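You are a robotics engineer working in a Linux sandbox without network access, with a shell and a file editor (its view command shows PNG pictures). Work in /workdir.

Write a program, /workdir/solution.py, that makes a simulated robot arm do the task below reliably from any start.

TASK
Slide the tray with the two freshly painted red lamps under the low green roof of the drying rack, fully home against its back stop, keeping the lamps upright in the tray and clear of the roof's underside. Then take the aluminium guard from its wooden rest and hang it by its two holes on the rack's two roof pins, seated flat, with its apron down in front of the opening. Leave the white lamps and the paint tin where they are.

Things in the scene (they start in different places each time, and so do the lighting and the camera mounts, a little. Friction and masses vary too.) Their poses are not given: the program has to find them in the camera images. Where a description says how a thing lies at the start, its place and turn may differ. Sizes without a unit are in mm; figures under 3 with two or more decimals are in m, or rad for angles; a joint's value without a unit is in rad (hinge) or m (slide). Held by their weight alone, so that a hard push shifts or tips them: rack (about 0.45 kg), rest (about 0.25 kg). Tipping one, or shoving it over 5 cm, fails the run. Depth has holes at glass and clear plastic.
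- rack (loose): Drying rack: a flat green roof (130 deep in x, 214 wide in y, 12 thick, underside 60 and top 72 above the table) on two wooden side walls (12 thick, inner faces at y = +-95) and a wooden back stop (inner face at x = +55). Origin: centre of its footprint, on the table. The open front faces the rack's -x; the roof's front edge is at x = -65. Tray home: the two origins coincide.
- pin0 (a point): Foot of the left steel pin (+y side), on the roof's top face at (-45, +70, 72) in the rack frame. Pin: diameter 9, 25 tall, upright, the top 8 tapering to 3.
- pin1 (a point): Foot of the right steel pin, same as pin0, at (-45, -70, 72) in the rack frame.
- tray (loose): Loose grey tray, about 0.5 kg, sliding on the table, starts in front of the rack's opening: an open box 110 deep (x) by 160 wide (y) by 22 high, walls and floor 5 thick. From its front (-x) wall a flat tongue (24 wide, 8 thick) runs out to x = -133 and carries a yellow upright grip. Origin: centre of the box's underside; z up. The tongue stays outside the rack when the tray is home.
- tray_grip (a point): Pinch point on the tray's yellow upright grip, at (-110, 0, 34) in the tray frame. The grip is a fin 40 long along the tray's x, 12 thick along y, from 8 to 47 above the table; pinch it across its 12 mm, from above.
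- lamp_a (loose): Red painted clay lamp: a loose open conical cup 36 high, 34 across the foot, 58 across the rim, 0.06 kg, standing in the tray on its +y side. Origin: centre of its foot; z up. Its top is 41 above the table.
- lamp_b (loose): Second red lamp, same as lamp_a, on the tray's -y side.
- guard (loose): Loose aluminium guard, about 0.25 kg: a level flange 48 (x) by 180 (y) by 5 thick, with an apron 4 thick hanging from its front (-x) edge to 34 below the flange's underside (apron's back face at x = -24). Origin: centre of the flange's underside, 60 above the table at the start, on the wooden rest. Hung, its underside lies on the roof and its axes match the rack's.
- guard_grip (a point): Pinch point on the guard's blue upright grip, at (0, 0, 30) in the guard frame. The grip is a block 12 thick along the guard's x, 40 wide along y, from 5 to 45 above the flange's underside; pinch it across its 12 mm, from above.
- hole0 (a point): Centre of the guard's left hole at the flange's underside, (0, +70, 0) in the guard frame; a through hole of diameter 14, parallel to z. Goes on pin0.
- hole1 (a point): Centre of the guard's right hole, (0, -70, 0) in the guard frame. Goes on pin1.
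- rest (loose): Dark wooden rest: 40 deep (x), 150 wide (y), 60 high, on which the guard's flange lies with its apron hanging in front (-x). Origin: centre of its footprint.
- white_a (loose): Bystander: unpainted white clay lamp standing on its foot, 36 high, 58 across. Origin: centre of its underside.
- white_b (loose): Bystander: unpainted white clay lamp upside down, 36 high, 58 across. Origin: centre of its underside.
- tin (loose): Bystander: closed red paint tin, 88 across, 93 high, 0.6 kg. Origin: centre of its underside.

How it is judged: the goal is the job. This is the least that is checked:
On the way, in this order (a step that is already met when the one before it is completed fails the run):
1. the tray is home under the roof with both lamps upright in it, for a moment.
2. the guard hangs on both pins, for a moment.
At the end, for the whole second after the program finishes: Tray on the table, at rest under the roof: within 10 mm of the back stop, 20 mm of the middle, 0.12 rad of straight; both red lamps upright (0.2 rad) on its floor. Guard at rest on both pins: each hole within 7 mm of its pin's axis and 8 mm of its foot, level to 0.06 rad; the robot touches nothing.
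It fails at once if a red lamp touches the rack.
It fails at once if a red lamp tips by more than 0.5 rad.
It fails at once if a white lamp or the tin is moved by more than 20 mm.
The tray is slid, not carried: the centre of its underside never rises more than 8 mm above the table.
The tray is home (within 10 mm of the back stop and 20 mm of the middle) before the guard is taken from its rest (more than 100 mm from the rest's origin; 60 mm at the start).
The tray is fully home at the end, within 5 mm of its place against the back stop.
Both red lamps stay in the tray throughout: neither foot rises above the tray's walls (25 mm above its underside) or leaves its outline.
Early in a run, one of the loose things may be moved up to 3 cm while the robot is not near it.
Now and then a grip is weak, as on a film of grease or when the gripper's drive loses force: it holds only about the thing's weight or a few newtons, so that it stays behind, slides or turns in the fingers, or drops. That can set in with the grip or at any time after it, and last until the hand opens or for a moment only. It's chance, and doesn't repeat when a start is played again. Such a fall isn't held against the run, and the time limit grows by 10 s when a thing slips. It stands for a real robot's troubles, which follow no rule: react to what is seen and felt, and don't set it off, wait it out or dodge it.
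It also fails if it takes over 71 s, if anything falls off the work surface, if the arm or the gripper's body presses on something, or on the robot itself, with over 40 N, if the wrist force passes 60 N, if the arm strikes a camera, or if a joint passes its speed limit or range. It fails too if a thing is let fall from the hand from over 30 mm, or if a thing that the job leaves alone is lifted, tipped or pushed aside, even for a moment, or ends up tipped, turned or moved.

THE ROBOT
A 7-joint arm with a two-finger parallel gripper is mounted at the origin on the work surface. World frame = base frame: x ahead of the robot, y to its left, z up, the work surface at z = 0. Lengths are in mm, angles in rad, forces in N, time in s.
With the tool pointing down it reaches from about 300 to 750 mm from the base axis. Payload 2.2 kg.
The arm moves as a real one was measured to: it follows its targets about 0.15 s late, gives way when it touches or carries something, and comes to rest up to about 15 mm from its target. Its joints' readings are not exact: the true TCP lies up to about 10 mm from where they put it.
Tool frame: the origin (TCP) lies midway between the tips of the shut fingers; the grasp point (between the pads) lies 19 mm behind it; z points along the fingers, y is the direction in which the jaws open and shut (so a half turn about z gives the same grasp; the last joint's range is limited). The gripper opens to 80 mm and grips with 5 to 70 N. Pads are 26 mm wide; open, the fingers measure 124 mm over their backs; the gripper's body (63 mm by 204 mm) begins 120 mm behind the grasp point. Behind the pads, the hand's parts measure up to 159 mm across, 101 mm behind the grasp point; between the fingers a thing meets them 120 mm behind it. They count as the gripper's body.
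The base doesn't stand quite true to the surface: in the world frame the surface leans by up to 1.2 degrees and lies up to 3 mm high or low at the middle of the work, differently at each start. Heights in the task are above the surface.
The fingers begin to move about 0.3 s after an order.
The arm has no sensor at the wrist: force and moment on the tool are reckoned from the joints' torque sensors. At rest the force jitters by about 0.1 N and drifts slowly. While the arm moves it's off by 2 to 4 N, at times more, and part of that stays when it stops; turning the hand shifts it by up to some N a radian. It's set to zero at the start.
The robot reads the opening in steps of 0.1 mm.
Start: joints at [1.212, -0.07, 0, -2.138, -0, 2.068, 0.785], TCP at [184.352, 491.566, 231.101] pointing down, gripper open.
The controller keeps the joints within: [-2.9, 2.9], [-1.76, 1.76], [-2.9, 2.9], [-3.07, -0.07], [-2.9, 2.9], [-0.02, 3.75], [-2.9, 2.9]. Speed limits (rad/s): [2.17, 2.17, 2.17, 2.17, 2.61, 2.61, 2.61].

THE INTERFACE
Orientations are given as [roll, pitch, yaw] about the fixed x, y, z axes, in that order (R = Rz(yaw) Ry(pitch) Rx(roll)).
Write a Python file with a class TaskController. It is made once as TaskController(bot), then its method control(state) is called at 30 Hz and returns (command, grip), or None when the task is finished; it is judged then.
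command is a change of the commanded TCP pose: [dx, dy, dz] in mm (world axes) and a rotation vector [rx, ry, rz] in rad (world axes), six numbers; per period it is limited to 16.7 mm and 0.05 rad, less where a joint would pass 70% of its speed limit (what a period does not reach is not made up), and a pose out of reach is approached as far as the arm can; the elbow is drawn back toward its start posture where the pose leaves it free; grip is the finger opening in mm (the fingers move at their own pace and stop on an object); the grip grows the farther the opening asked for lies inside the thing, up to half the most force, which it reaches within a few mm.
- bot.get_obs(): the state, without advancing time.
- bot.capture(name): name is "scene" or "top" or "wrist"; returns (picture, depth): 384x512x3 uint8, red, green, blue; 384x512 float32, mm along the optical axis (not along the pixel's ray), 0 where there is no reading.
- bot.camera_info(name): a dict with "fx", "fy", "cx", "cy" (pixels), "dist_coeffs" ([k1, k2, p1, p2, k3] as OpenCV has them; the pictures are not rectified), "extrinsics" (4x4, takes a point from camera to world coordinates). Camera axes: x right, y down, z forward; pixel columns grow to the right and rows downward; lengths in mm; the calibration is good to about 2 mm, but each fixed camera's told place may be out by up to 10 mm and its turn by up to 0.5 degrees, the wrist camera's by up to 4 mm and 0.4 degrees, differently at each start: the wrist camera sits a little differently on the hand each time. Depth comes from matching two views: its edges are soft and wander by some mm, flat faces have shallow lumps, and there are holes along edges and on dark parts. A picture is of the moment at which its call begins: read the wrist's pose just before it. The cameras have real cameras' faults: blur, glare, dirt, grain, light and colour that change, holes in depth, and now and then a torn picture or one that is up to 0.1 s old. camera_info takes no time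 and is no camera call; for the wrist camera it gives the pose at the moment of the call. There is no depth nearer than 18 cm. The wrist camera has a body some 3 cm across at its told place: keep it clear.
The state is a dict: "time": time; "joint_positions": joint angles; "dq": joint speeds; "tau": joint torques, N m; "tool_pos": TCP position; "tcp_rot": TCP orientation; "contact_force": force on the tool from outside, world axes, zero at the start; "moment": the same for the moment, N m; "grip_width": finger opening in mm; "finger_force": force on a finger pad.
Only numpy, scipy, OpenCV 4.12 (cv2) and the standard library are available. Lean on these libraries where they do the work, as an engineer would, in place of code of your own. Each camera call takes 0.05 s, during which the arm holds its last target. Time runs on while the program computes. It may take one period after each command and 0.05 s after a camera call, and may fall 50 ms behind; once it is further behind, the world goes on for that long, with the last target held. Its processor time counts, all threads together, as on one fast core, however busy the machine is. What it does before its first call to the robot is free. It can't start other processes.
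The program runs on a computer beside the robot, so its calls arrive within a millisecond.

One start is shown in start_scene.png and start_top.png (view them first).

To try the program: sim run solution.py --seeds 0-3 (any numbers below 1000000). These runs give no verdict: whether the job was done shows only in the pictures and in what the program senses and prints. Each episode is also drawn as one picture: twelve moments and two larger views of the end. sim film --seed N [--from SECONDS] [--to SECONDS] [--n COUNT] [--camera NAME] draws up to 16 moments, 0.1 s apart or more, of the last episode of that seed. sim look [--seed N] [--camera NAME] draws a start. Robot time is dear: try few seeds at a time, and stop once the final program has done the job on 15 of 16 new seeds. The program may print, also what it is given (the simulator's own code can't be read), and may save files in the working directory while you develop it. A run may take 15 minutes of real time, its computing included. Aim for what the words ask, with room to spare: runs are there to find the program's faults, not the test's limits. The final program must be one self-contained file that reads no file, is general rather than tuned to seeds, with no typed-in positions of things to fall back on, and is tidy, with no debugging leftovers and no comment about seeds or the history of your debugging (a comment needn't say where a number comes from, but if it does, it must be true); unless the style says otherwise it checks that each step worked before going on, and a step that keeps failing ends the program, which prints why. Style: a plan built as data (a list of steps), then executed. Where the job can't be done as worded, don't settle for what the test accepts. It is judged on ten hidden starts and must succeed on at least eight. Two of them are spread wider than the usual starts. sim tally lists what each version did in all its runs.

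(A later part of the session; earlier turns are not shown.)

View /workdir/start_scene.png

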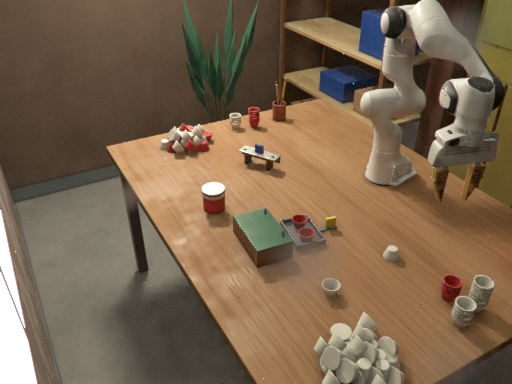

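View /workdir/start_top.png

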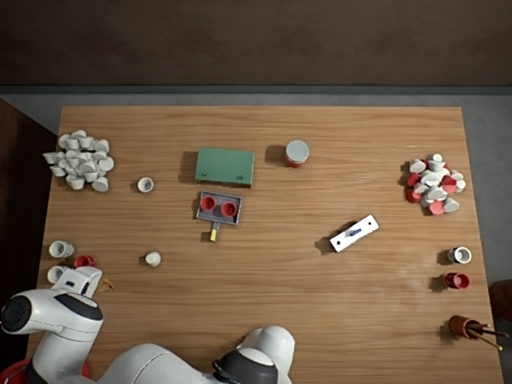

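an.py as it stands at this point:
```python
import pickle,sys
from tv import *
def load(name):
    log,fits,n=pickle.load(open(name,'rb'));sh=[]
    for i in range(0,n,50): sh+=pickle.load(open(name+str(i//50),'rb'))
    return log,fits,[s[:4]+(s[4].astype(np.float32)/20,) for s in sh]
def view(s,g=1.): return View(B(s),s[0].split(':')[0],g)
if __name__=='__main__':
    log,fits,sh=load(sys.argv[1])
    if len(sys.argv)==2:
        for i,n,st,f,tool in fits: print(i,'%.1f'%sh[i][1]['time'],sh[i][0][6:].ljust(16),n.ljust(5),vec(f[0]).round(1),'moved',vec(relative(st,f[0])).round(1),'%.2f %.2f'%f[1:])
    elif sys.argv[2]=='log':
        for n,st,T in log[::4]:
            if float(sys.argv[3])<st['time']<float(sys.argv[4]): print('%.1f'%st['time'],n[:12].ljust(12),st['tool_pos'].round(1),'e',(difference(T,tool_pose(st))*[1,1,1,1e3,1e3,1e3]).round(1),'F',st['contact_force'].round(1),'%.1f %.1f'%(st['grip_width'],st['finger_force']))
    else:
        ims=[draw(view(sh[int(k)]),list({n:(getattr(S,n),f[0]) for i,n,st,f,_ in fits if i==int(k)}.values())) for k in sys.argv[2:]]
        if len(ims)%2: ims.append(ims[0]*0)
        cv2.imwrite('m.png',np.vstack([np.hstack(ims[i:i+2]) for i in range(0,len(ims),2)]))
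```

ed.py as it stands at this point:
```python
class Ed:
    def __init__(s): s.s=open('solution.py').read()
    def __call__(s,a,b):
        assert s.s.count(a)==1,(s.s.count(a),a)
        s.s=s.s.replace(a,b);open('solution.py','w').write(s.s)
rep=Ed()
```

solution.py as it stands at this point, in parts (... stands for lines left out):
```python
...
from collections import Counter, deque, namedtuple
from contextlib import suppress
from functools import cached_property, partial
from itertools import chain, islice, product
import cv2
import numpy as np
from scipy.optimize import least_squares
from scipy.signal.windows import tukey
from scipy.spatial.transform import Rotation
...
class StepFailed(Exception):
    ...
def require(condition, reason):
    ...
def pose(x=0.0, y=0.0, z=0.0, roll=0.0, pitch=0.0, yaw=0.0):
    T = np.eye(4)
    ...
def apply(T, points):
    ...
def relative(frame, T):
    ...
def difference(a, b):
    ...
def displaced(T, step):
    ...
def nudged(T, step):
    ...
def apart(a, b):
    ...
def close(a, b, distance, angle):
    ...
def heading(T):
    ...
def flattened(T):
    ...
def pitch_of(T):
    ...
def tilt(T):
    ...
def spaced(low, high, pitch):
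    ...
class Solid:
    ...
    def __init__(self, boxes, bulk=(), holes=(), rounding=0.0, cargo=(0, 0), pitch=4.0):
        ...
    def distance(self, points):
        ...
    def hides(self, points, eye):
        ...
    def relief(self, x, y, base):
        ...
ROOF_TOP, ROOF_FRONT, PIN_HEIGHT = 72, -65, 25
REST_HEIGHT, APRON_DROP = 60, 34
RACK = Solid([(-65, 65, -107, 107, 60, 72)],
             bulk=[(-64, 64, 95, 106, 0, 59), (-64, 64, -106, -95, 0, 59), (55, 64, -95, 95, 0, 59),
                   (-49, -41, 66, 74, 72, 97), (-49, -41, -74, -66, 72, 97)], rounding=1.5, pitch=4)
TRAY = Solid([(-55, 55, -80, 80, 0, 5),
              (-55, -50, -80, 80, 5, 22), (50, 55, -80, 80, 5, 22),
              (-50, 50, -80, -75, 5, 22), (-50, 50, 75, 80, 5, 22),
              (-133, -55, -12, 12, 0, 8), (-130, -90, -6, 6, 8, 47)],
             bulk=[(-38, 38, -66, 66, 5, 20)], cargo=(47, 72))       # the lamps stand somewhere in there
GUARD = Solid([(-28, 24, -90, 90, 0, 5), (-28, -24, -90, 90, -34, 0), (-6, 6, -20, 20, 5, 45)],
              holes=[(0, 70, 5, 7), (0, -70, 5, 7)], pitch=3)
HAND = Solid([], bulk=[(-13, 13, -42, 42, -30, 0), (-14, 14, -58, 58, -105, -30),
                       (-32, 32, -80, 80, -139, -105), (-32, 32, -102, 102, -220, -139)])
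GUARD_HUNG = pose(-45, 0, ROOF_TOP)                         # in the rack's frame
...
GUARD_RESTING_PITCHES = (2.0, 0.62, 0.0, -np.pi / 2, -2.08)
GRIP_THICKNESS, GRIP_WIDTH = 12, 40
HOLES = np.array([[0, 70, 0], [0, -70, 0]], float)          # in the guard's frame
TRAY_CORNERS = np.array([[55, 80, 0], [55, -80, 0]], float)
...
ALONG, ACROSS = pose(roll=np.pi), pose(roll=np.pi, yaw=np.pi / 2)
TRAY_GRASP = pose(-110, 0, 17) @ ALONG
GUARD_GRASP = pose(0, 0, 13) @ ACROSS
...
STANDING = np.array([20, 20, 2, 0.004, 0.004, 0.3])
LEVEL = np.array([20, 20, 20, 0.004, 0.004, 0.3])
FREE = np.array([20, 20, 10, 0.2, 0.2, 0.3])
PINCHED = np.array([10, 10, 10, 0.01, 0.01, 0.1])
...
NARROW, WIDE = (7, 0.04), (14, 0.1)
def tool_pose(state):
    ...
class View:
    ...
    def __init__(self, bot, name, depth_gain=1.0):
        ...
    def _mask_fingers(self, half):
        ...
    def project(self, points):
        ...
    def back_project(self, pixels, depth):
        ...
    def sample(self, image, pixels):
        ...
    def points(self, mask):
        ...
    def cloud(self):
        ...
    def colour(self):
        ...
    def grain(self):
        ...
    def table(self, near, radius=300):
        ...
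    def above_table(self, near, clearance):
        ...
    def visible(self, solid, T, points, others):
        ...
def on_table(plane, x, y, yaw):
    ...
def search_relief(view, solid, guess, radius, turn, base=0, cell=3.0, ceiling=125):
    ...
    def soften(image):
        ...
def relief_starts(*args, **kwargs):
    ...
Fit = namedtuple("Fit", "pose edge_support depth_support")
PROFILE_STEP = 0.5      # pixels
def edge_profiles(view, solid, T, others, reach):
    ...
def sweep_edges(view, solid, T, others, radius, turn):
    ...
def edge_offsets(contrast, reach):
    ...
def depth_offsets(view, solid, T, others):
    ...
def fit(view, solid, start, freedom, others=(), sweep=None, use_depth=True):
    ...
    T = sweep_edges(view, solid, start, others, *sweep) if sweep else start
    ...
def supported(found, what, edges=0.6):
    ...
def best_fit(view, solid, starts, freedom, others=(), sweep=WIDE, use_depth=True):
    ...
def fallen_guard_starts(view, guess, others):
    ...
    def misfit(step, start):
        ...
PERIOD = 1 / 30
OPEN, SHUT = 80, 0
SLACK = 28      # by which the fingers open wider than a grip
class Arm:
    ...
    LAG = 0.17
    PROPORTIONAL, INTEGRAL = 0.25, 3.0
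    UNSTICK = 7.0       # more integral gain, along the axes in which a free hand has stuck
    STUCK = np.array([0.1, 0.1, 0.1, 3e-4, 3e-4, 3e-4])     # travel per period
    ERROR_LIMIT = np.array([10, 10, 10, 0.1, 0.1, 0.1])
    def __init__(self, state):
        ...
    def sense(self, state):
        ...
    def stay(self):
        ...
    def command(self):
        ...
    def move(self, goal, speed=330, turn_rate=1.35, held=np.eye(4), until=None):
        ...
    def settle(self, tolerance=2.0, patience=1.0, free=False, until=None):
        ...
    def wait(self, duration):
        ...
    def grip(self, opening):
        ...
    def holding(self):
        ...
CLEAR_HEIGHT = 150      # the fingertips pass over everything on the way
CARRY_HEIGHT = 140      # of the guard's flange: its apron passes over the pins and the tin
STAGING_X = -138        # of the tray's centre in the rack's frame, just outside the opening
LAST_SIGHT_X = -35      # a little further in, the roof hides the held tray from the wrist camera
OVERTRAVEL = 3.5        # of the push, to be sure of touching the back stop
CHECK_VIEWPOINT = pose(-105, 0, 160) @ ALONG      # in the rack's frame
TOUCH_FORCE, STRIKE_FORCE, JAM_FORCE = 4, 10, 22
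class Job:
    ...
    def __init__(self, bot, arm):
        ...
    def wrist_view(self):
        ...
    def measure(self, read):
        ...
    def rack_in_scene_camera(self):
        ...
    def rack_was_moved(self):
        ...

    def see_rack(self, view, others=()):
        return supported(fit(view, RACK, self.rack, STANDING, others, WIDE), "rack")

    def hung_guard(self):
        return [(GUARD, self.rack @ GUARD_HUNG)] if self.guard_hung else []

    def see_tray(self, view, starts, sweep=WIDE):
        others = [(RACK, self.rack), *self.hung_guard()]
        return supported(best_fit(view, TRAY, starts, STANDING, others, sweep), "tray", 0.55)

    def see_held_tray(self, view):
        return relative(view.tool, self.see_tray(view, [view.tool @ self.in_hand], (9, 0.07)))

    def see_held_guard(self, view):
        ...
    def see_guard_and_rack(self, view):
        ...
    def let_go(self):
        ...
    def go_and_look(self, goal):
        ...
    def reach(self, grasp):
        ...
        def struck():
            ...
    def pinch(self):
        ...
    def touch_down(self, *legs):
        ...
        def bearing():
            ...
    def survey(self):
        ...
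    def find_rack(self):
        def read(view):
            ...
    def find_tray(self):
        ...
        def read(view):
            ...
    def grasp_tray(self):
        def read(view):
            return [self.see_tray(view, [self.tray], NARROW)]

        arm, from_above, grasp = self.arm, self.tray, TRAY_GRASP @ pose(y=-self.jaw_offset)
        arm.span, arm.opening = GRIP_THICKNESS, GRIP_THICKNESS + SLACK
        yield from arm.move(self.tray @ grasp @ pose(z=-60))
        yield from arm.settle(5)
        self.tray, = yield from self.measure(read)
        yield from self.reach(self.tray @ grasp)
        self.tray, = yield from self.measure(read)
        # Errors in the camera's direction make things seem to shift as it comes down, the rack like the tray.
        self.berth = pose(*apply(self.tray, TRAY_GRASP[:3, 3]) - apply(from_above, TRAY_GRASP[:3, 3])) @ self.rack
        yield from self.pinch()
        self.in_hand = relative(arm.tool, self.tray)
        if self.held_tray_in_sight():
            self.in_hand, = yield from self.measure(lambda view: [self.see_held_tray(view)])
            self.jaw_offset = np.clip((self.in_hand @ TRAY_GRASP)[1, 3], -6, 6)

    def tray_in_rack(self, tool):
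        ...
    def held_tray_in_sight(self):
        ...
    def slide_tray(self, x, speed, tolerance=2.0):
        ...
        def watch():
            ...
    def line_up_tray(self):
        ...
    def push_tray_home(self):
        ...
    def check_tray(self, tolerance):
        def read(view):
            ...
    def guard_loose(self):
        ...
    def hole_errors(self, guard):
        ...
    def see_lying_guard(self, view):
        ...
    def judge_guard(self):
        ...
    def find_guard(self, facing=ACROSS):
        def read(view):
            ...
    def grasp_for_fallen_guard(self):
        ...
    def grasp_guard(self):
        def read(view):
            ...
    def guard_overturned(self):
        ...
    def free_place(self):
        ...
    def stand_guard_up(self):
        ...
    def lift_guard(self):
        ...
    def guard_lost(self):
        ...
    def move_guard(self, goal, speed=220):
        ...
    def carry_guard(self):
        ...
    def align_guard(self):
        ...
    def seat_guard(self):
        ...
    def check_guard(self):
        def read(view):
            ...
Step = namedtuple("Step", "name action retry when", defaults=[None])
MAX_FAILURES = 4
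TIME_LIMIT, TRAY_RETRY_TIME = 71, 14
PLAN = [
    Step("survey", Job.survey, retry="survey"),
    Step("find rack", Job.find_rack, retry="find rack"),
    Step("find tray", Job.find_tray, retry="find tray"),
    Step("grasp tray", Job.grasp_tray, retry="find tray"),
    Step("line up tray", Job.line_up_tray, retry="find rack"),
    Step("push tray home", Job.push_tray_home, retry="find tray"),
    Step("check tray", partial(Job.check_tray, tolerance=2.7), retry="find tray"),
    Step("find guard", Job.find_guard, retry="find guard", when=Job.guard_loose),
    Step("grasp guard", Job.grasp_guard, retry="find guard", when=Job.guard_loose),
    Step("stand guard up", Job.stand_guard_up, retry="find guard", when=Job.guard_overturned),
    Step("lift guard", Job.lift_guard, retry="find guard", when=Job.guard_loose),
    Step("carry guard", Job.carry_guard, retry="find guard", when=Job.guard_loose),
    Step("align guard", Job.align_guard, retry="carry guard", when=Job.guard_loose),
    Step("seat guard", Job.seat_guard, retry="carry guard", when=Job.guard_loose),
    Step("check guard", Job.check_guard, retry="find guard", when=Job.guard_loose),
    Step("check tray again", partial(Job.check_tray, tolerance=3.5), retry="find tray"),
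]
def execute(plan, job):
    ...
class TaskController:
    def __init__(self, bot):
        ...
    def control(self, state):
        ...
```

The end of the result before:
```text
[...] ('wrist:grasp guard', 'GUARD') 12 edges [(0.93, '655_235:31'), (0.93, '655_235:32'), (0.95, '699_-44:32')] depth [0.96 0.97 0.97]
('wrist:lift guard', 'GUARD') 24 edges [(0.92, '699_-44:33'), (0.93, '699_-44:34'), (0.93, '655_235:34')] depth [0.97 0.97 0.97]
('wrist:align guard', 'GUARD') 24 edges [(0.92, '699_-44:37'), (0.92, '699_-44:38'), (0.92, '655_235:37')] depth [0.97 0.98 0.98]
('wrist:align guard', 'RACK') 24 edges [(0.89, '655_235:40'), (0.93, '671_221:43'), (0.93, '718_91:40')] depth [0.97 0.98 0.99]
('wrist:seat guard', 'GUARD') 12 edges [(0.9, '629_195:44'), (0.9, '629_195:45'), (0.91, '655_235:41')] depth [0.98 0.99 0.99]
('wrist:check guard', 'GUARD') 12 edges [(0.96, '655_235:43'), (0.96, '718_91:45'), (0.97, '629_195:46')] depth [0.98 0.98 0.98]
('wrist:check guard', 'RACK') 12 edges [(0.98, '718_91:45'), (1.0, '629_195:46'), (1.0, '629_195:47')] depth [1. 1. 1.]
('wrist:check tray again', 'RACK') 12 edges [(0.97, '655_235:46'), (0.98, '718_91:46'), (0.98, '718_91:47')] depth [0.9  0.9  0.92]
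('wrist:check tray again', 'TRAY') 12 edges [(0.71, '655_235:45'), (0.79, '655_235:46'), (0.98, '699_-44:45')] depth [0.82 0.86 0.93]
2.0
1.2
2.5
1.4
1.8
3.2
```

```bash
cd /workdir; python3 an.py d/r_655_235.pkl | grep -E "push|again"| cut -c1-150; python3 an.py d/r_655_235.pkl 20 24 45 46
```

View /workdir/m.png

```text
18 11.9 push tray home   TRAY  [ 522.4  264.5    7.9   12.3  -41.9 -215.6] moved [ 0.   0.   0.   0.2 -0.1 -0. ] 0.89 1.00
19 12.4 push tray home   TRAY  [ 530.4  262.2    8.7   11.9  -42.8 -224. ] moved [-0.1  0.  -0.4  0.2 -0.   0.1] 0.87 1.00
20 12.8 push tray home   TRAY  [ 562.5  255.     9.2    9.9  -42.5 -216.3] moved [ 0.  -0.3 -0.4  0.2  0.  -2.8] 0.89 1.00
21 13.2 push tray home   TRAY  [ 591.1  250.6   10.3   10.2  -41.6 -204.8] moved [-0.1 -0.3 -0.7  0.1 -0.1 -2.4] 0.85 1.00
22 13.6 push tray home   TRAY  [ 617.   246.1   11.     9.7  -40.9 -202.6] moved [-0.  -0.4 -0.6 -0.1  0.  -2.9] 0.79 1.00
23 13.9 push tray home   TRAY  [ 623.6  244.9   10.7    9.6  -40.5 -202. ] moved [-0.  -0.3 -0.5  0.1 -0.1 -3.2] 0.60 1.00
24 14.0 push tray home   TRAY  [ 623.6  244.9   10.8    9.5  -40.5 -202. ] moved [-0.  -0.4 -0.5  0.  -0.1 -3.3] 0.60 1.00
25 14.3 push tray home   TRAY  [ 623.6  244.9   10.7    9.5  -40.6 -201.9] moved [-0.  -0.  -0.   0.  -0.1  0. ] 0.60 1.00
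26 14.8 push tray home   TRAY  [ 631.3  242.    12.9   11.5  -42.  -200.3] moved [ 0.1  0.  -1.   0.1 -0.1  0.5] 0.61 1.00
45 42.1 check tray again RACK  [ 663.4  237.3    9.7    3.6  -40.3 -203.3] moved [0.1 0.  0.  0.1 0.2 0.2] 1.00 0.95
45 42.1 check tray again TRAY  [ 662.   234.2    9.8    4.7  -40.8 -207.9] moved [ 3.4 -0.5  0.5  0.2  0.2 -4.6] 0.71 1.00
45 42.1 check tray again TRAY  [ 662.1  234.4    9.9    3.9  -40.2 -206. ] moved [-0.7 -3.2  0.2  0.2  0.1 -2.7] 0.71 1.00
46 42.2 check tray again RACK  [ 663.4  237.5    9.7    4.1  -40.2 -207.9] moved [-0.1  0.2  0.   0.3  0.1 -4.7] 0.97 0.95
46 42.2 check tray again TRAY  [ 662.2  234.9    9.7    4.6  -40.8 -205.2] moved [3.5 0.  0.4 0.2 0.2 2.7] 0.73 0.93
46 42.2 check tray again TRAY  [ 662.3  235.     9.7    4.2  -40.2 -204.2] moved [-0.6 -2.7  0.   0.3  0.   3.7] 0.79 0.93
```

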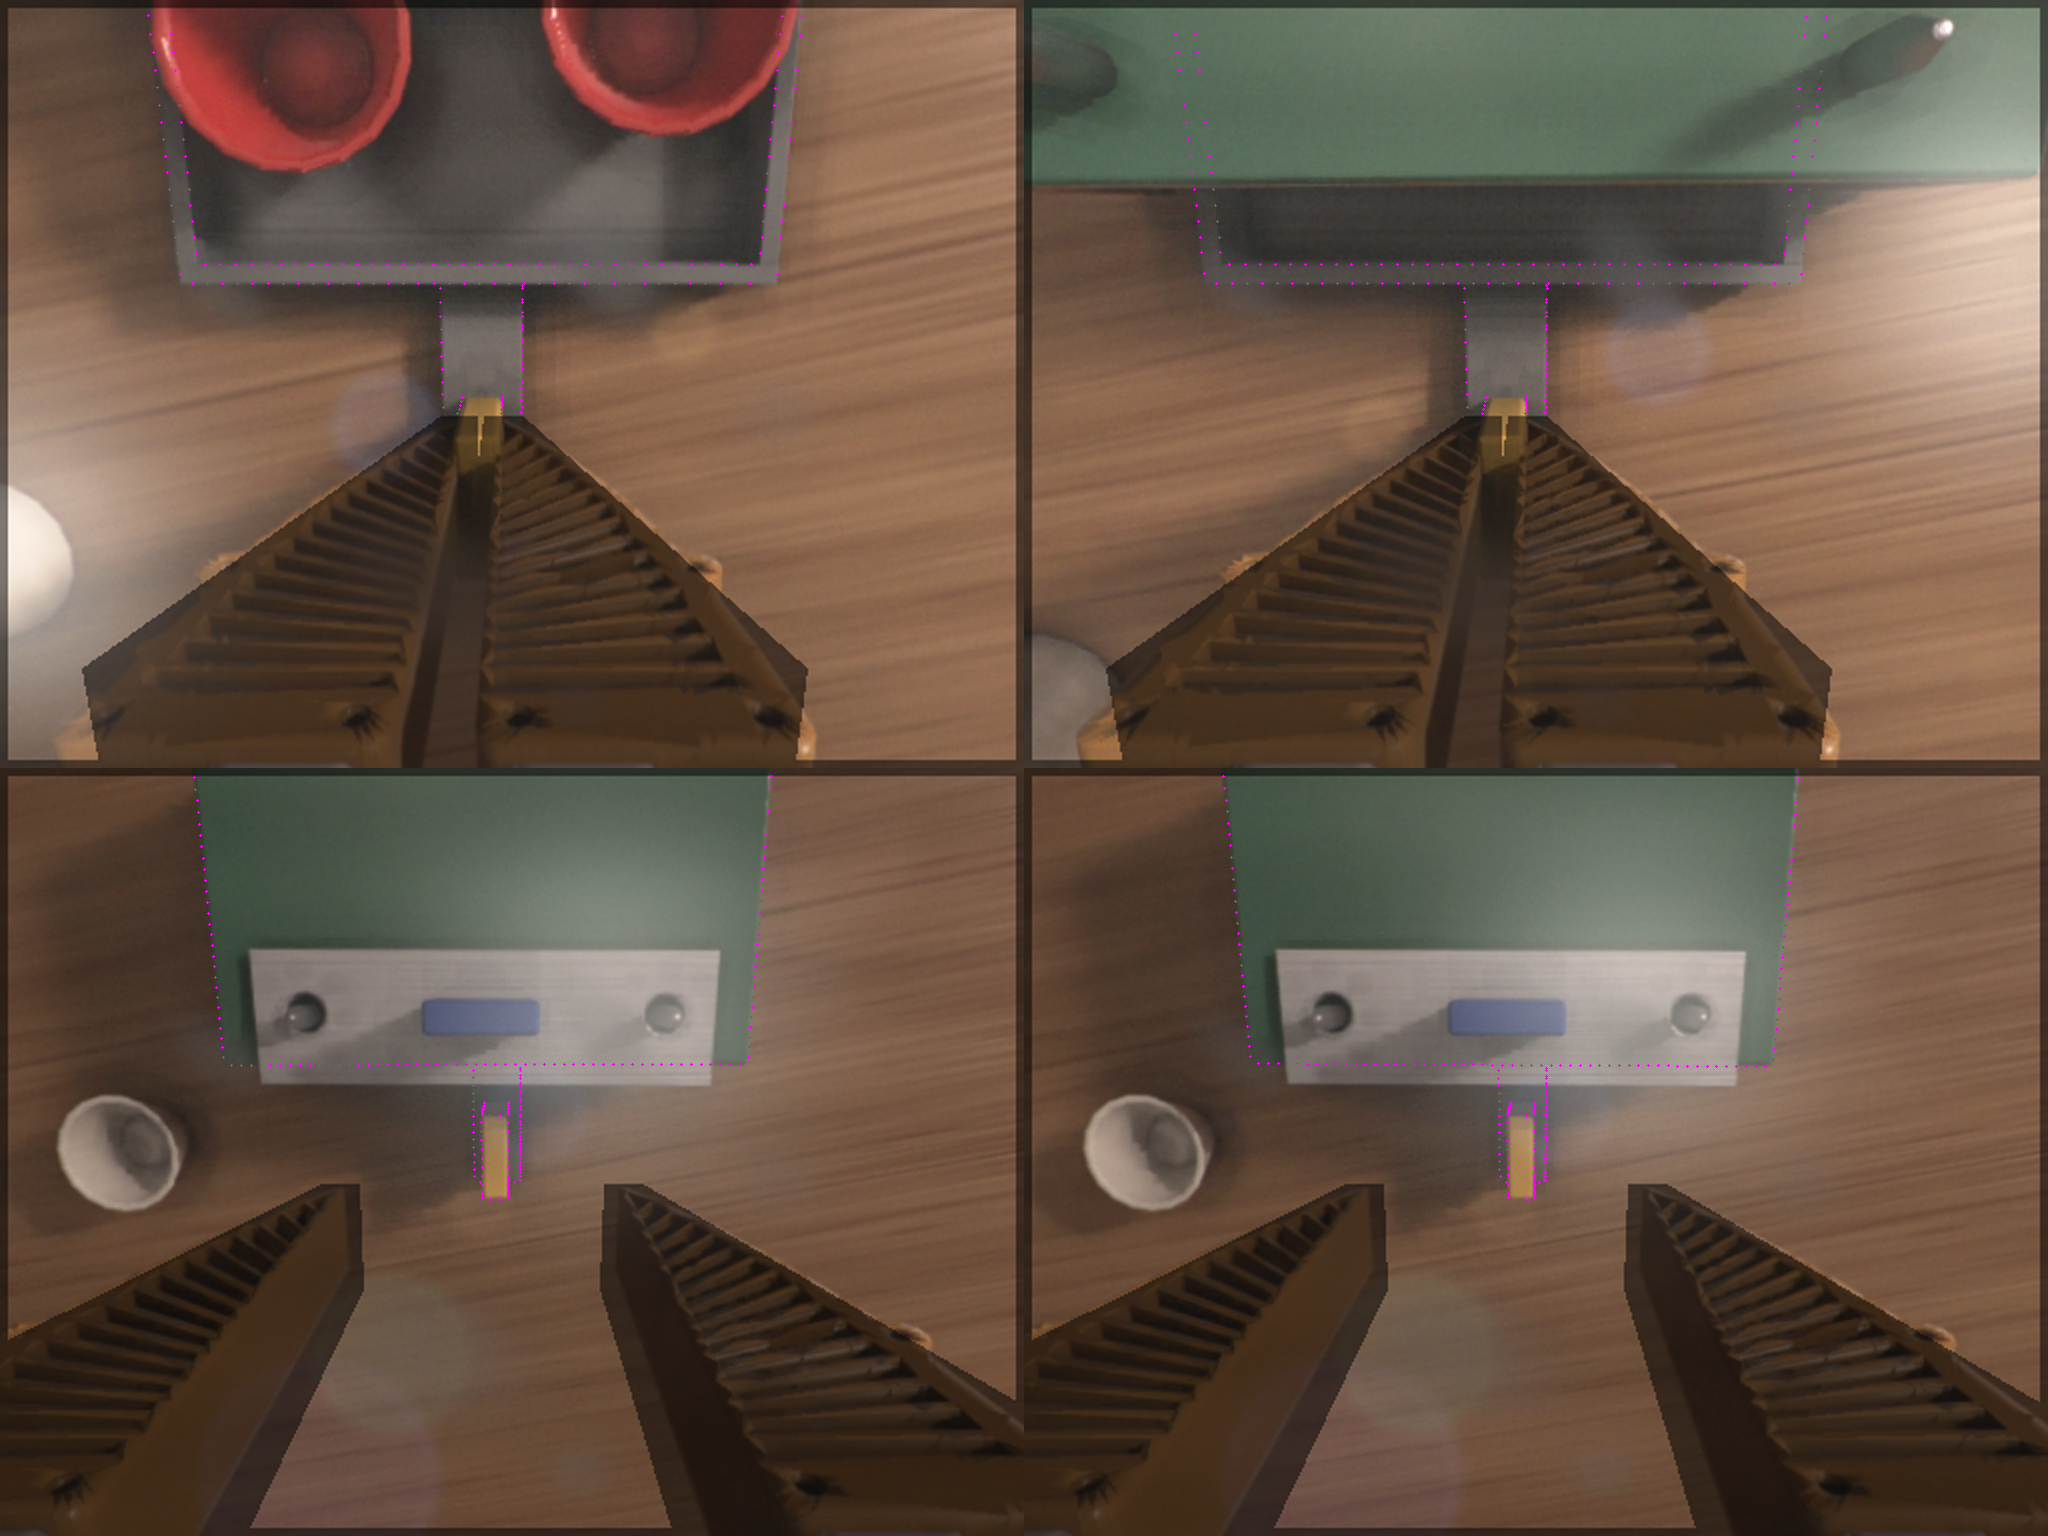

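```bash
cd /workdir; python3 - <<'E'
from ed import rep
rep("def see_tray(self, view, starts, sweep=WIDE):","def see_tray(self, view, starts, sweep=WIDE, edges=0.5):")
rep('"tray", 0.55)','"tray", edges)')
rep("""        return relative(view.tool, self.see_tray(view, [view.tool @ self.in_hand], (9, 0.07)))""",
"""        \"\"\"The tray's pose in the tool's frame; its edges grow faint in the rack's shadow.\"\"\"
        return relative(view.tool, self.see_tray(view, [view.tool @ self.in_hand], (9, 0.07), edges=0.4))""")
rep("self.berth = pose(*apply(self.tray, TRAY_GRASP[:3, 3]) - apply(from_above, TRAY_GRASP[:3, 3])) @ self.rack","self.berth = self.tray @ relative(from_above, self.rack)")
E
sed -n '1,25p;135,175p;330,1000p' solution.py; awk 'length>120' solution.py | wc -l; python3 -m pyflakes solution.py
```

```text
"""Slide the lamp tray into the drying rack, then hang the guard on the rack's pins.

The top camera gives rough places. Everything finer comes from fitting box models
of the things to the edges and depth that the wrist camera sees. A held thing and
the rack are measured with the same camera, so its mounting error cancels out.
Poses are 4x4 matrices; lengths are in mm, angles in rad, forces in N, time in s.
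"""
from collections import Counter, deque, namedtuple
from contextlib import suppress
from functools import cached_property, partial
from itertools import chain, islice, product

import cv2
import numpy as np
from scipy.optimize import least_squares
from scipy.signal.windows import tukey
from scipy.spatial.transform import Rotation

cv2.setNumThreads(1)


class StepFailed(Exception):
    """A step did not have the effect it should have had."""


            edges.append(([x, y, z] + radius * out, np.cross(axes[2], out), axes[2], -out))
        self.edges = np.array(edges)        # point, tangent, normals of the two faces
        faces[:, 0, 2] += rounding * (faces[:, 1, 2] > 0)
        self.faces = faces[self.distance(faces[:, 0] + 0.3 * faces[:, 1]) > 0]   # point, normal

    def distance(self, points):
        """Signed distance of points from the surface."""
        q = np.maximum(self.low - points[:, None], points[:, None] - self.high)
        return (np.linalg.norm(np.maximum(q, 0), axis=2) + np.minimum(q.max(axis=2), 0)).min(axis=1)

    def hides(self, points, eye):
        """Which points cannot be seen from the eye."""
        scale = 1 / (eye - points + 1e-9)[:, None]
        a = (self.low + 0.2 - points[:, None]) * scale
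        b = (self.high - 0.2 - points[:, None]) * scale
        enter, leave = np.minimum(a, b).max(axis=2), np.maximum(a, b).min(axis=2)
        return ((enter < leave) & (leave > 0)).any(axis=1)

    def relief(self, x, y, base):
        """Height of the top surface over (x, y), and where to compare it: in and near the outline."""
        height, near = np.zeros(x.shape, np.float32), np.zeros(x.shape, bool)
        for low, high in zip(self.low, self.high):
            outside = np.max([low[0] - x, x - high[0], low[1] - y, y - high[1]], axis=0)
            height[outside <= 0] = np.maximum(height[outside <= 0], base + high[2])
            near |= outside < 14
        near &= (abs(x) >= self.cargo[0]) | (abs(y) >= self.cargo[1])
        return height, near.astype(np.float32)


ROOF_TOP, ROOF_FRONT, PIN_HEIGHT = 72, -65, 25
REST_HEIGHT, APRON_DROP = 60, 34

RACK = Solid([(-65, 65, -107, 107, 60, 72)],
             bulk=[(-64, 64, 95, 106, 0, 59), (-64, 64, -106, -95, 0, 59), (55, 64, -95, 95, 0, 59),
                   (-49, -41, 66, 74, 72, 97), (-49, -41, -74, -66, 72, 97)], rounding=1.5, pitch=4)
TRAY = Solid([(-55, 55, -80, 80, 0, 5),
              (-55, -50, -80, 80, 5, 22), (50, 55, -80, 80, 5, 22),
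              (-50, 50, -80, -75, 5, 22), (-50, 50, 75, 80, 5, 22),
              (-133, -55, -12, 12, 0, 8), (-130, -90, -6, 6, 8, 47)],
             bulk=[(-38, 38, -66, 66, 5, 20)], cargo=(47, 72))       # the lamps stand somewhere in there
GUARD = Solid([(-28, 24, -90, 90, 0, 5), (-28, -24, -90, 90, -34, 0), (-6, 6, -20, 20, 5, 45)],
                 - cv2.matchTemplate(seen, relief ** 2, cv2.TM_CCORR)) / (relief ** 2).sum()
        at = np.unravel_index(score.argmax(), score.shape)
        place = on_table(plane, *(corner + (np.array(at) + half + 0.5) * cell), yaw)
        matches.append((place @ pose(z=base), score[at]))
    yield from sorted(matches, key=lambda match: -match[1])


def relief_starts(*args, **kwargs):
    """Yields the few best poses of a relief search."""
    for place, _ in islice(search_relief(*args, **kwargs), 5):
        yield place


Fit = namedtuple("Fit", "pose edge_support depth_support")
PROFILE_STEP = 0.5      # pixels


def edge_profiles(view, solid, T, others, reach):
    """Contrast across each visible model edge, out to `reach` pixels on both sides.

    Also returns how many pixels each edge moves per unit change of the pose, and the edges' middle.
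    """
    point, tangent, left, right = solid.edges.transpose(1, 0, 2)
    sight = relative(T, view.camera)[:3, 3] - point
    seen = ((left * sight).sum(axis=1) > 0) | ((right * sight).sum(axis=1) > 0)
    seen[seen] = view.visible(solid, T, point[seen], others)
    point, tangent = point[seen], tangent[seen]
    pixels, _ = view.project(apply(T, point))
    flow = np.stack([view.project(apply(T, point + axis))[0] - pixels for axis in np.eye(3)], axis=2)
    along = np.einsum("nij,nj->ni", flow, tangent)
    length = np.linalg.norm(along, axis=1)
    keep = length > 0.5 * np.linalg.norm(flow, axis=1).max(axis=1)
    require(keep.sum() >= 12, "too little of the thing is in view")
    point, pixels, flow, along = point[keep], pixels[keep], flow[keep], along[keep] / length[keep, None]
    across = along[:, ::-1] * [1, -1]
    shift = np.einsum("ni,nij->nj", across, flow)
    offsets = np.arange(-reach - PROFILE_STEP, reach + 1.5 * PROFILE_STEP, PROFILE_STEP)
    colours = 0
    for side in (-1.5, 0, 1.5):
        grid = (pixels + side * along)[:, None] + offsets[:, None] * across[:, None]
        colours = colours + cv2.remap(view.colour, grid.astype(np.float32), None, cv2.INTER_LINEAR,
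                                      borderMode=cv2.BORDER_REPLICATE) / 3
    contrast = np.linalg.norm(colours[:, 2:] - colours[:, :-2], axis=2) / view.grain
    return contrast, np.c_[shift, np.cross(point, shift)], point.mean(axis=0)


def sweep_edges(view, solid, T, others, radius, turn):
    """Try a grid of shifts and turns in the thing's own plane for the best edge contrast."""
    reach = 40
    contrast, jacobian, middle = edge_profiles(view, solid, T, others, reach)
    stride = 1 + len(contrast) // 150
    contrast, jacobian = contrast[::stride], jacobian[::stride]
    merit = cv2.blur(cv2.dilate(contrast ** 2 / (contrast ** 2 + 16), np.ones((1, 3))), (3, 1))
    merit[:, [0, -1]] = 0
    shifts, turns = spaced(-radius, radius, 1.1), spaced(-turn, turn, 0.013)
    steps = np.stack(np.meshgrid(shifts, shifts, turns), axis=-1, dtype=np.float32).reshape(-1, 3)
    about_middle = np.array([[1, 0, middle[1]], [0, 1, -middle[0]], [0, 0, 1]])
    index = ((jacobian[:, [0, 1, 5]] @ about_middle).astype(np.float32) @ steps.T + reach) / PROFILE_STEP + 0.5
    score = np.take_along_axis(merit, np.clip(index, 0, merit.shape[1] - 1).astype(int), axis=1).mean(axis=0)
    x, y, yaw = steps[(score - 0.001 * np.linalg.norm(steps * [1, 1, 80], axis=1)).argmax()]
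    return T @ pose(middle[0] + x, middle[1] + y, yaw=yaw) @ pose(-middle[0], -middle[1])


def edge_offsets(contrast, reach):
    """Sub-pixel offset of the best peak in each profile, and how far it can be trusted."""
    before, middle, after = contrast[:, :-2], contrast[:, 1:-1], contrast[:, 2:]
    offsets = np.arange(middle.shape[1]) * PROFILE_STEP - reach + PROFILE_STEP
    trust = (middle > before) * (middle >= after) * middle ** 2 / (middle ** 2 + 9)
    peak = (trust * np.exp(-(offsets / reach) ** 2)).argmax(axis=1)
    before, middle, after, trust = (a[np.arange(len(peak)), peak] for a in (before, middle, after, trust))
    fraction = 0.5 * (after - before) / np.maximum(2 * middle - before - after, 1e-6)
    return offsets[peak] + PROFILE_STEP * np.clip(fraction, -0.5, 0.5), trust


def depth_offsets(view, solid, T, others):
    """How far the measured surface lies outside each visible model face, and its Jacobian."""
    point, normal = solid.faces.transpose(1, 0, 2)
    sight = relative(T, view.camera)[:3, 3] - point
    seen = (normal * sight).sum(axis=1) > 0.55 * np.linalg.norm(sight, axis=1)
    seen[seen] = view.visible(solid, T, point[seen], others)
    pixels, _ = view.project(apply(T, point[seen]))
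    depth = view.sample(view.depth, pixels)
    point, normal = point[seen][depth > 0], normal[seen][depth > 0]
    measured = apply(np.linalg.inv(T), view.back_project(pixels[depth > 0], depth[depth > 0]))
    return ((measured - point) * normal).sum(axis=1), np.c_[normal, np.cross(point, normal)]


def fit(view, solid, start, freedom, others=(), sweep=None, use_depth=True):
    """Fit a solid's pose to edges and depth by reweighted least squares.

    `others` lists (solid, pose) pairs that may hide parts of it; `sweep` is the (radius, turn)
    of a search made first, for a start that is not already good to a few pixels.
    """
    T = sweep_edges(view, solid, start, others, *sweep) if sweep else start
    for reach in (5, 3, 2):
        contrast, edge_rows, _ = edge_profiles(view, solid, T, others, reach)
        edge, trust = edge_offsets(contrast, reach)
        depth, depth_rows = depth_offsets(view, solid, T, others)
        if not use_depth:
            depth, depth_rows = depth[:0], depth_rows[:0]
        rows = np.vstack([edge_rows, depth_rows, np.eye(6)])
        wanted = np.r_[edge, depth, difference(relative(T, start), np.eye(4))]
        weight = np.r_[trust * 0.3, np.full(len(depth), 4 / (len(depth) + 30)), freedom ** -2.0]
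        scale = np.r_[np.full(len(edge), 0.3 * reach), np.full(len(depth), 0.8 * reach), np.full(6, np.inf)]
        step = np.zeros(6)
        for _ in range(5):
            weighted = rows.T * (weight / (1 + ((wanted - rows @ step) / scale) ** 2))
            step = np.linalg.solve(weighted @ rows, weighted @ wanted)
        T = nudged(T, step)
    edge_support = np.mean((abs(edge - edge_rows @ step) < 1) & (trust > 0.4))
    depth_support = np.mean(abs(depth - depth_rows @ step) < 3.5) if len(depth) > 10 else np.nan
    return Fit(T, edge_support, depth_support)


def supported(found, what, edges=0.6):
    """The pose of a fit, provided that the picture bears it out."""
    require(found.edge_support > edges and not found.depth_support < 0.55,
            f"the {what} is not clearly seen (edges {found.edge_support:.2f}, depth {found.depth_support:.2f})")
    return found.pose


def best_fit(view, solid, starts, freedom, others=(), sweep=WIDE, use_depth=True):
    """The first fit from the given starts that is clearly right, or else the best of them."""
    fits = []
    for start in starts:
        with suppress(StepFailed):
            fits.append(fit(view, solid, start, freedom, others, sweep, use_depth))
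            if fits[-1].edge_support > 0.82 and not fits[-1].depth_support < 0.7:
                return fits[-1]
    require(fits, "too little of the thing is in view")
    return max(fits, key=lambda found: found.edge_support + 0.5 * np.nan_to_num(found.depth_support))


def fallen_guard_starts(view, guess, others):
    """Yields poses in which the guard's surface suits the depth around its blue grip, likeliest first."""
    red, green, blue = cv2.blur(view.picture, (3, 3)).astype(np.float32).transpose(2, 0, 1)
    grip = view.points((blue > 1.3 * red + 12) & (blue > 1.15 * green + 5))
    grip = grip[np.linalg.norm(grip[:, :2] - guess[:2, 3], axis=1) < 220]
    if len(grip) < 20:
        return
    centre = np.median(grip, axis=0)
    points = view.above_table(centre[:2], 4)
    points = points[np.linalg.norm(points - centre, axis=1) < 105]
    for solid, place in others:
        points = points[solid.distance(apply(np.linalg.inv(place), points)) > 4]
    if len(points) < 100:
        return
    points = points[::1 + len(points) // 250]

    def misfit(step, start):
        return GUARD.distance(apply(np.linalg.inv(nudged(start, step)), points))

    for turn, pitch in product((0, 0.6, -0.6, 1.2, -1.2), GUARD_RESTING_PITCHES):
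        start = pose(*centre, pitch=pitch, yaw=heading(guess) + turn) @ pose(z=-35)
        yield nudged(start, least_squares(misfit, np.zeros(6), args=(start,), loss="cauchy", f_scale=3,
                                          x_scale=[1, 1, 1, 0.02, 0.02, 0.02], max_nfev=15).x)


# ---------------------------------------------------------------- motion

PERIOD = 1 / 30
OPEN, SHUT = 80, 0
SLACK = 28      # by which the fingers open wider than a grip


class Arm:
    """Follows a target pose, with an outer loop that works off friction and sag.

    The motion methods are generators that yield once per control period.
    """

    LAG = 0.17
    PROPORTIONAL, INTEGRAL = 0.25, 3.0
    UNSTICK = 7.0       # more integral gain, along the axes in which a free hand has stuck
    STUCK = np.array([0.1, 0.1, 0.1, 3e-4, 3e-4, 3e-4])     # travel per period
    ERROR_LIMIT = np.array([10, 10, 10, 0.1, 0.1, 0.1])

    def __init__(self, state):
        self.opening, self.extra_gain = OPEN, 0.0
        self.span = GRIP_THICKNESS      # of what the fingers are to hold
        self.sense(state)
        self.stay()

    def sense(self, state):
        self.time, self.tool = state["time"], tool_pose(state)
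        self.force, self.width = np.array(state["contact_force"]), state["grip_width"]

    def stay(self):
        """Take the present pose as the target, without changing the command."""
        self.target = self.sent = self.tool
        self.history = deque([(self.time, self.tool)], maxlen=12)
        self.error = np.zeros(6)

    def command(self):
        due = min(self.history, key=lambda entry: abs(self.time - self.LAG - entry[0]))[1]
        error = difference(due, self.tool)
        step = (difference(self.target, self.sent) + self.PROPORTIONAL * (error - self.error)
                + (self.INTEGRAL + self.extra_gain) * PERIOD * np.clip(error, -self.ERROR_LIMIT, self.ERROR_LIMIT))
        self.sent, self.error, self.extra_gain = self.target, error, 0.0
        self.history.append((self.time, self.target))
        return step

    def move(self, goal, speed=330, turn_rate=1.35, held=np.eye(4), until=None):
        """Move the tool, or a frame `held` in it, straight to a goal at the given top speeds.

        Returns True if `until` cut the move short.
        """
        start, to_tool = self.target @ held, np.linalg.inv(held)
        distance, angle = apart(goal, start)
        swing = np.arctan2(goal[1, 3], goal[0, 3]) - np.arctan2(start[1, 3], start[0, 3])
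        angle = max(angle, 0.9 * abs(difference(goal, start)[5] - swing))   # the last joint undoes the base's swing
        ramp = np.clip(np.sqrt(max(distance / 240, angle / 2.5)), 0.15, 0.6)
        duration = ramp + max(ramp, distance / speed, angle / turn_rate)
        pace = tukey(int(duration / PERIOD) + 2, 2 * ramp / duration)[1:-1]
        for share in np.cumsum(pace) / pace.sum():
            self.target = displaced(start, difference(goal, start) * share) @ to_tool
            for _ in range(30):
                yield
                if until and until():
                    return True
                if (abs(self.error) < 2 * self.ERROR_LIMIT).all():    # else let the arm catch up
                    break
            else:
                self.stay()
                raise StepFailed("the arm does not follow")
        return False

    def settle(self, tolerance=2.0, patience=1.0, free=False, until=None):
        """Wait until the tool has come to rest near its target, or for `patience` at most.
< truncated lines 296-443 >
....arm, self.arm.force

        def struck():
            return np.linalg.norm(arm.force - unloaded) > STRIKE_FORCE

        if (yield from arm.move(grasp, 100, until=struck)) or (yield from arm.settle(free=True, until=struck)):
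            arm.stay()
            arrived = close(arm.tool, grasp, 6, 0.1)
            yield from arm.move(arm.tool @ pose(z=-2 if arrived else -60))
            require(arrived, "the fingers struck something")

    def pinch(self):
        arm = self.arm
        yield from arm.grip(SHUT)
        arm.stay()
        require(arm.holding, f"the fingers shut to {arm.width:.1f} mm, not on the grip")

    def touch_down(self, *legs):
        """Lower the held guard through (goal, speed) legs until it bears on something."""
        arm, unloaded = self.arm, self.arm.force[2]

        def bearing():
            return arm.force[2] - unloaded > TOUCH_FORCE or not arm.holding

        for goal, speed in legs:
            if (yield from arm.move(goal, speed, held=self.in_hand, until=bearing)):
                break
        else:
            yield from arm.settle(until=bearing)
        arm.stay()

    # ---- steps: finding things

    def survey(self):
        view = View(self.bot, "top")
        ahead = pose(x=525)     # the middle of the arm's reach
        self.rack, rack_score = next(search_relief(view, RACK, ahead, 450, 1.2, cell=5))
        self.guard, guard_score = next(search_relief(view, GUARD, ahead, 520, 1.5, REST_HEIGHT, cell=5))
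        self.surveyed = view.above_table(ahead[:2, 3], 22)
        yield
        require(rack_score > 0.4, "the top camera does not find the rack")
        require(guard_score > 0.3, "the top camera does not find the guard")

    def find_rack(self):
        def read(view):
            starts = relief_starts(view, RACK, self.rack, 70, 0.3)
            rack = supported(best_fit(view, RACK, starts, LEVEL, use_depth=False), "rack", 0.7)
            # The roof's known size gives its distance, and so the scale of the depth readings.
            too_near, _ = depth_offsets(view, RACK, rack, ())
            require(len(too_near) > 50, "there is no depth on the roof")
            distance = relative(rack, view.camera)[2, 3] - ROOF_TOP
            self.depth_gain *= 1 + np.clip(np.median(too_near) / distance, -0.03, 0.03)
            return [rack]

        yield from self.go_and_look(self.rack @ pose(-65, 0, 165) @ ALONG)
        self.rack, = yield from self.measure(read)
        self.rack_from_afar = self.rack_in_scene_camera()

    # ---- steps: the tray

    def find_tray(self):
        if self.tray is None:
            guess, radius, turn = self.rack @ pose(-165), 110, 0.8
            viewpoint = guess @ pose(-45, 0, 175)
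        else:
            guess, radius = self.tray, 50
            turn = 0.1 if relative(self.rack, guess)[0, 3] > ROOF_FRONT else 0.35
            viewpoint = guess @ pose(-110, 0, 130)

        def read(view):
            return [self.see_tray(view, relief_starts(view, TRAY, guess, radius, turn, ceiling=55))]

        yield from self.go_and_look(viewpoint @ ALONG)
        self.tray, = yield from self.measure(read)

    def grasp_tray(self):
        def read(view):
            return [self.see_tray(view, [self.tray], NARROW)]

        arm, from_above, grasp = self.arm, self.tray, TRAY_GRASP @ pose(y=-self.jaw_offset)
        arm.span, arm.opening = GRIP_THICKNESS, GRIP_THICKNESS + SLACK
        yield from arm.move(self.tray @ grasp @ pose(z=-60))
        yield from arm.settle(5)
        self.tray, = yield from self.measure(read)
        yield from self.reach(self.tray @ grasp)
        self.tray, = yield from self.measure(read)
        # Errors in the camera's direction make things seem to shift as it comes down, the rack like the tray.
        self.berth = self.tray @ relative(from_above, self.rack)
        yield from self.pinch()
        self.in_hand = relative(arm.tool, self.tray)
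        if self.held_tray_in_sight():
            self.in_hand, = yield from self.measure(lambda view: [self.see_held_tray(view)])
            self.jaw_offset = np.clip((self.in_hand @ TRAY_GRASP)[1, 3], -6, 6)

    def tray_in_rack(self, tool):
        return flattened(relative(self.berth, tool @ self.in_hand))

    def held_tray_in_sight(self):
        return self.tray_in_rack(self.arm.tool)[0, 3] < LAST_SIGHT_X + 10

    def slide_tray(self, x, speed, tolerance=2.0):
        """Slide the held tray to a place on the rack's middle line, watching for slip."""
        arm, next_look, doubts = self.arm, self.arm.time + 0.3, 0

        def watch():
            nonlocal next_look, doubts
            require(arm.holding, "the tray's grip slid out of the fingers")
            require(np.linalg.norm(arm.force) < JAM_FORCE, "the tray is jammed")
            if arm.time > next_look and self.held_tray_in_sight():
                try:
                    grasp = self.see_held_tray(self.wrist_view()) @ TRAY_GRASP
                    firm = close(grasp, self.in_hand @ TRAY_GRASP, 7, 0.12)
                except StepFailed:
                    firm = False
                doubts = 0 if firm else doubts + 1
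                next_look = arm.time + (0.4 if firm else 0)
                require(doubts < 2, "the tray slips in the fingers")

        try:
            held = relative(arm.target, self.berth @ self.tray_in_rack(arm.target))
            yield from arm.move(self.berth @ pose(x), speed, 0.35, held, until=watch)
            yield from arm.settle(tolerance, 1.2, until=watch)
        finally:
            self.tray = self.rack @ self.tray_in_rack(arm.tool)
        if self.held_tray_in_sight():
            self.in_hand, = yield from self.measure(lambda view: [self.see_held_tray(view)])

    def line_up_tray(self):
        place = self.tray_in_rack(self.arm.tool)
        corners = apply(place, TRAY_CORNERS)
        inside = corners[:, 0].max() > ROOF_FRONT and abs(corners[:, 1]).max() < 96
        x = place[0, 3] if inside else STAGING_X
        overlap = corners[:, 0].max() - (ROOF_FRONT - 6)
        if overlap > 0 and not inside:
            held = relative(self.arm.target, self.berth @ place)
            yield from self.arm.move(self.berth @ pose(-overlap - 4) @ place, 40, held=held)
        for _ in range(3):
            if abs(place[1, 3]) < 3 and abs(heading(place)) < 0.025:
                break
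            yield from self.slide_tray(x, 50)
            place = self.tray_in_rack(self.arm.tool)
        require(abs(apply(place, TRAY_CORNERS)[:, 1]).max() < 88, "the tray does not come into line")
        require(not self.rack_was_moved(), "the rack has been moved")

    def push_tray_home(self):
        if self.tray_in_rack(self.arm.tool)[0, 3] < LAST_SIGHT_X - 5:
            yield from self.slide_tray(LAST_SIGHT_X, 80, 3.0)
        yield from self.slide_tray(OVERTRAVEL, 35, 1.0)

    def check_tray(self, tolerance):
        def read(view):
            self.rack = self.see_rack(view, self.hung_guard())
            near_home = relief_starts(view, TRAY, self.rack @ pose(-20), 35, 0.04, ceiling=55)
            return self.rack, self.see_tray(view, chain(near_home, [self.rack]))

        yield from self.go_and_look(self.rack @ CHECK_VIEWPOINT)
        self.rack, self.tray = yield from self.measure(read)
        place = relative(self.rack, self.tray)
        gap, aside = -place[0, 3], place[1, 3]
        print(f"tray: {gap:.1f} mm from the back stop, {aside:.1f} mm aside, turned {heading(place):.3f} rad")
        require(np.hypot(gap, 0.7 * aside) < tolerance and abs(heading(place)) < 0.05, "the tray is not fully home")

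    # ---- steps: the guard

    def guard_loose(self):
        return not self.guard_hung

    def hole_errors(self, guard):
        """Offsets of the guard's holes from the feet of their pins."""
        return apply(relative(self.rack @ GUARD_HUNG, guard), HOLES) - HOLES

    def see_lying_guard(self, view):
        """Look for the guard where it was last seen, then level as on its rest, then in any attitude."""
        others = [(RACK, self.rack)]
        starts = chain([self.guard], relief_starts(view, GUARD, self.guard, 70, 0.4, REST_HEIGHT),
                       fallen_guard_starts(view, self.guard, others))
        return supported(best_fit(view, GUARD, starts, FREE, others), "guard")

    def judge_guard(self):
        """Note whether the guard, as just measured with the rack, is seated on both pins."""
        errors = self.hole_errors(self.guard)
        off_axis, height = np.linalg.norm(errors[:, :2], axis=1).max(), errors[:, 2].max()
        lean = tilt(relative(self.rack, self.guard))
        print(f"guard: holes {off_axis:.1f} mm off the pins, {height:.1f} mm up, leaning {lean:.3f} rad")
        self.guard_hung = off_axis < 5 and height < 4 and lean < 0.05

    def find_guard(self, facing=ACROSS):
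        def read(view):
            self.guard = self.see_lying_guard(view)
            points = view.above_table(self.guard[:2, 3], 10)[::3]
            self.nearby = points[GUARD.distance(apply(np.linalg.inv(self.guard), points)) > 12]
            return [self.guard]

        fell = self.guard[2, 3] > ROOF_TOP + PIN_HEIGHT     # last seen in the air, so look more widely
        yield from self.go_and_look(flattened(self.guard) @ facing @ pose(-25, 0, -230 if fell else -180))
        self.guard, = yield from self.measure(read)
        if close(self.guard, self.rack @ GUARD_HUNG, 30, 0.3):
            self.rack, = yield from self.measure(lambda view: [self.see_rack(view, [(GUARD, self.guard)])])
            self.judge_guard()

    def grasp_for_fallen_guard(self):
        """The deepest pinch across the grip's width that keeps the hand clear and within reach."""
        require(abs(self.guard[2, 1]) < 0.8, "the guard stands on its end")
        lean = pitch_of(self.guard)
        flange = GUARD.edges[GUARD.edges[:, 0, 2] <= 5, 0]
        obstacles = apply(np.linalg.inv(self.guard), self.nearby)
        to_table = relative(self.rack, self.guard)
        lowest = apply(to_table, GUARD.edges[:, 0])[:, 2].min()
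        hand_pitches = (0.2, 0.0, -0.2) if lean > 0 else (max(lean, -0.6), -0.2, 0.0)
        for depth, hand_pitch, up in product((19, 16, 13, 10, 7, 5, 4, 3, 2), hand_pitches, (29, 31, 33, 36)):
            grasp = pose(z=up, pitch=hand_pitch - lean) @ pose(z=-depth) @ ALONG
            to_tool = np.linalg.inv(grasp)
            tips = apply(to_table @ grasp, np.array(list(product((-13, 13), (-35, 35), [0]))))
            if (tips[:, 2].min() > lowest + 3 and HAND.distance(apply(to_tool, flange)).min() > 3
                    and (HAND.distance(apply(to_tool, obstacles)) < 3).sum() < 10):
                return grasp
        raise StepFailed("there is no room for the hand at the guard")

    def grasp_guard(self):
        def read(view):
            return [supported(fit(view, GUARD, self.guard, FREE, [(RACK, self.rack)], NARROW), "guard", 0.55)]

        arm, level = self.arm, abs(pitch_of(self.guard)) < 0.25 and tilt(self.guard) < 0.6
        grasp = (GUARD_GRASP if level else self.grasp_for_fallen_guard()) @ pose(y=-self.jaw_offset)
        arm.span = GRIP_THICKNESS if level else GRIP_WIDTH
        arm.opening = arm.span + SLACK
        yield from arm.move(self.guard @ grasp @ pose(z=-55 if level else -85))
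        yield from arm.settle(5)
        self.guard, = yield from self.measure(read)
        yield from self.reach(self.guard @ grasp)
        yield from self.pinch()
        self.in_hand = np.linalg.inv(grasp)

    def guard_overturned(self):
        """Whether the guard is held in such a way that the hand cannot bring it level."""
        return not self.guard_hung and tilt(ALONG @ self.in_hand) > 0.9

    def free_place(self):
        """The nearest place on the table, facing away from the robot, with room for the guard and the hand."""
        obstacles = np.vstack([self.surveyed, self.nearby])
        places = [pose(yaw=bearing) @ pose(radius)
                  for bearing, radius in product(spaced(-0.8, 0.8, 0.05), range(440, 600, 25))]
        for place in sorted(places, key=lambda place: apart(place, self.guard)[0]):
            x, y, _ = apply(np.linalg.inv(place), obstacles).T
            if ((x > -100) & (x < 65) & (abs(y) < 115)).sum() < 10:
                return self.rack @ flattened(relative(self.rack, place))
        raise StepFailed("there is no free place to stand the guard up")

    def stand_guard_up(self):
        """Set an overturned guard down turned past its balance, so that it settles grip up; grasp it anew."""
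        arm, held_pitch = self.arm, pitch_of(ALONG @ self.in_hand)
        attitude = pose(pitch=held_pitch - 0.65 * np.sign(held_pitch))
        goal = self.free_place() @ pose(z=-apply(attitude, GUARD.edges[:, 0])[:, 2].min()) @ attitude
        guard = arm.target @ self.in_hand
        over = pose(z=CARRY_HEIGHT - goal[2, 3]) @ goal
        yield from self.move_guard(pose(z=CARRY_HEIGHT - guard[2, 3]) @ guard)
        yield from self.move_guard(over)
        yield from self.move_guard(pose(z=15) @ goal)
        yield from self.touch_down((pose(z=-15) @ goal, 30))
        self.guard = arm.tool @ self.in_hand
        yield from self.find_guard(ALONG)
        require(tilt(self.guard) < 1.0, "the guard fell over again")
        yield from self.grasp_guard()

    def lift_guard(self):
        """Lift the guard a little and see that it comes along; if not, set it down again."""
        arm, start, gripped = self.arm, self.arm.target, self.in_hand
        try:
            gripped, = yield from self.measure(lambda view: [self.see_held_guard(view)])
            yield from arm.move(pose(z=14) @ start)
            yield from arm.settle(3, 0.5)
            require(arm.holding, "the guard stayed behind")
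            self.in_hand, = yield from self.measure(lambda view: [self.see_held_guard(view)])
            require(close(self.in_hand, gripped, 5, 0.1), "the guard slips in the fingers")
        except StepFailed:
            if arm.holding:
                yield from self.touch_down((pose(z=-1) @ start @ gripped, 40))
            raise

    def guard_lost(self):
        """True once the fingers are empty; until then, keeps track of where the guard is."""
        if self.arm.holding:
            self.guard = self.arm.tool @ self.in_hand
        return not self.arm.holding

    def move_guard(self, goal, speed=220):
        require(not self.guard_lost(), "the guard is not in the fingers")
        lost = yield from self.arm.move(goal, speed, 0.9, self.in_hand, until=self.guard_lost)
        require(not lost, "the guard fell from the fingers")

    def carry_guard(self):
        guard = self.arm.target @ self.in_hand
        over_pins = self.rack @ GUARD_HUNG @ pose(-4, 0, CARRY_HEIGHT - ROOF_TOP)
        rise = max(over_pins[2, 3] - guard[2, 3], CARRY_HEIGHT - relative(self.rack, guard)[2, 3])
        yield from self.move_guard(pose(z=rise) @ guard)
0
```

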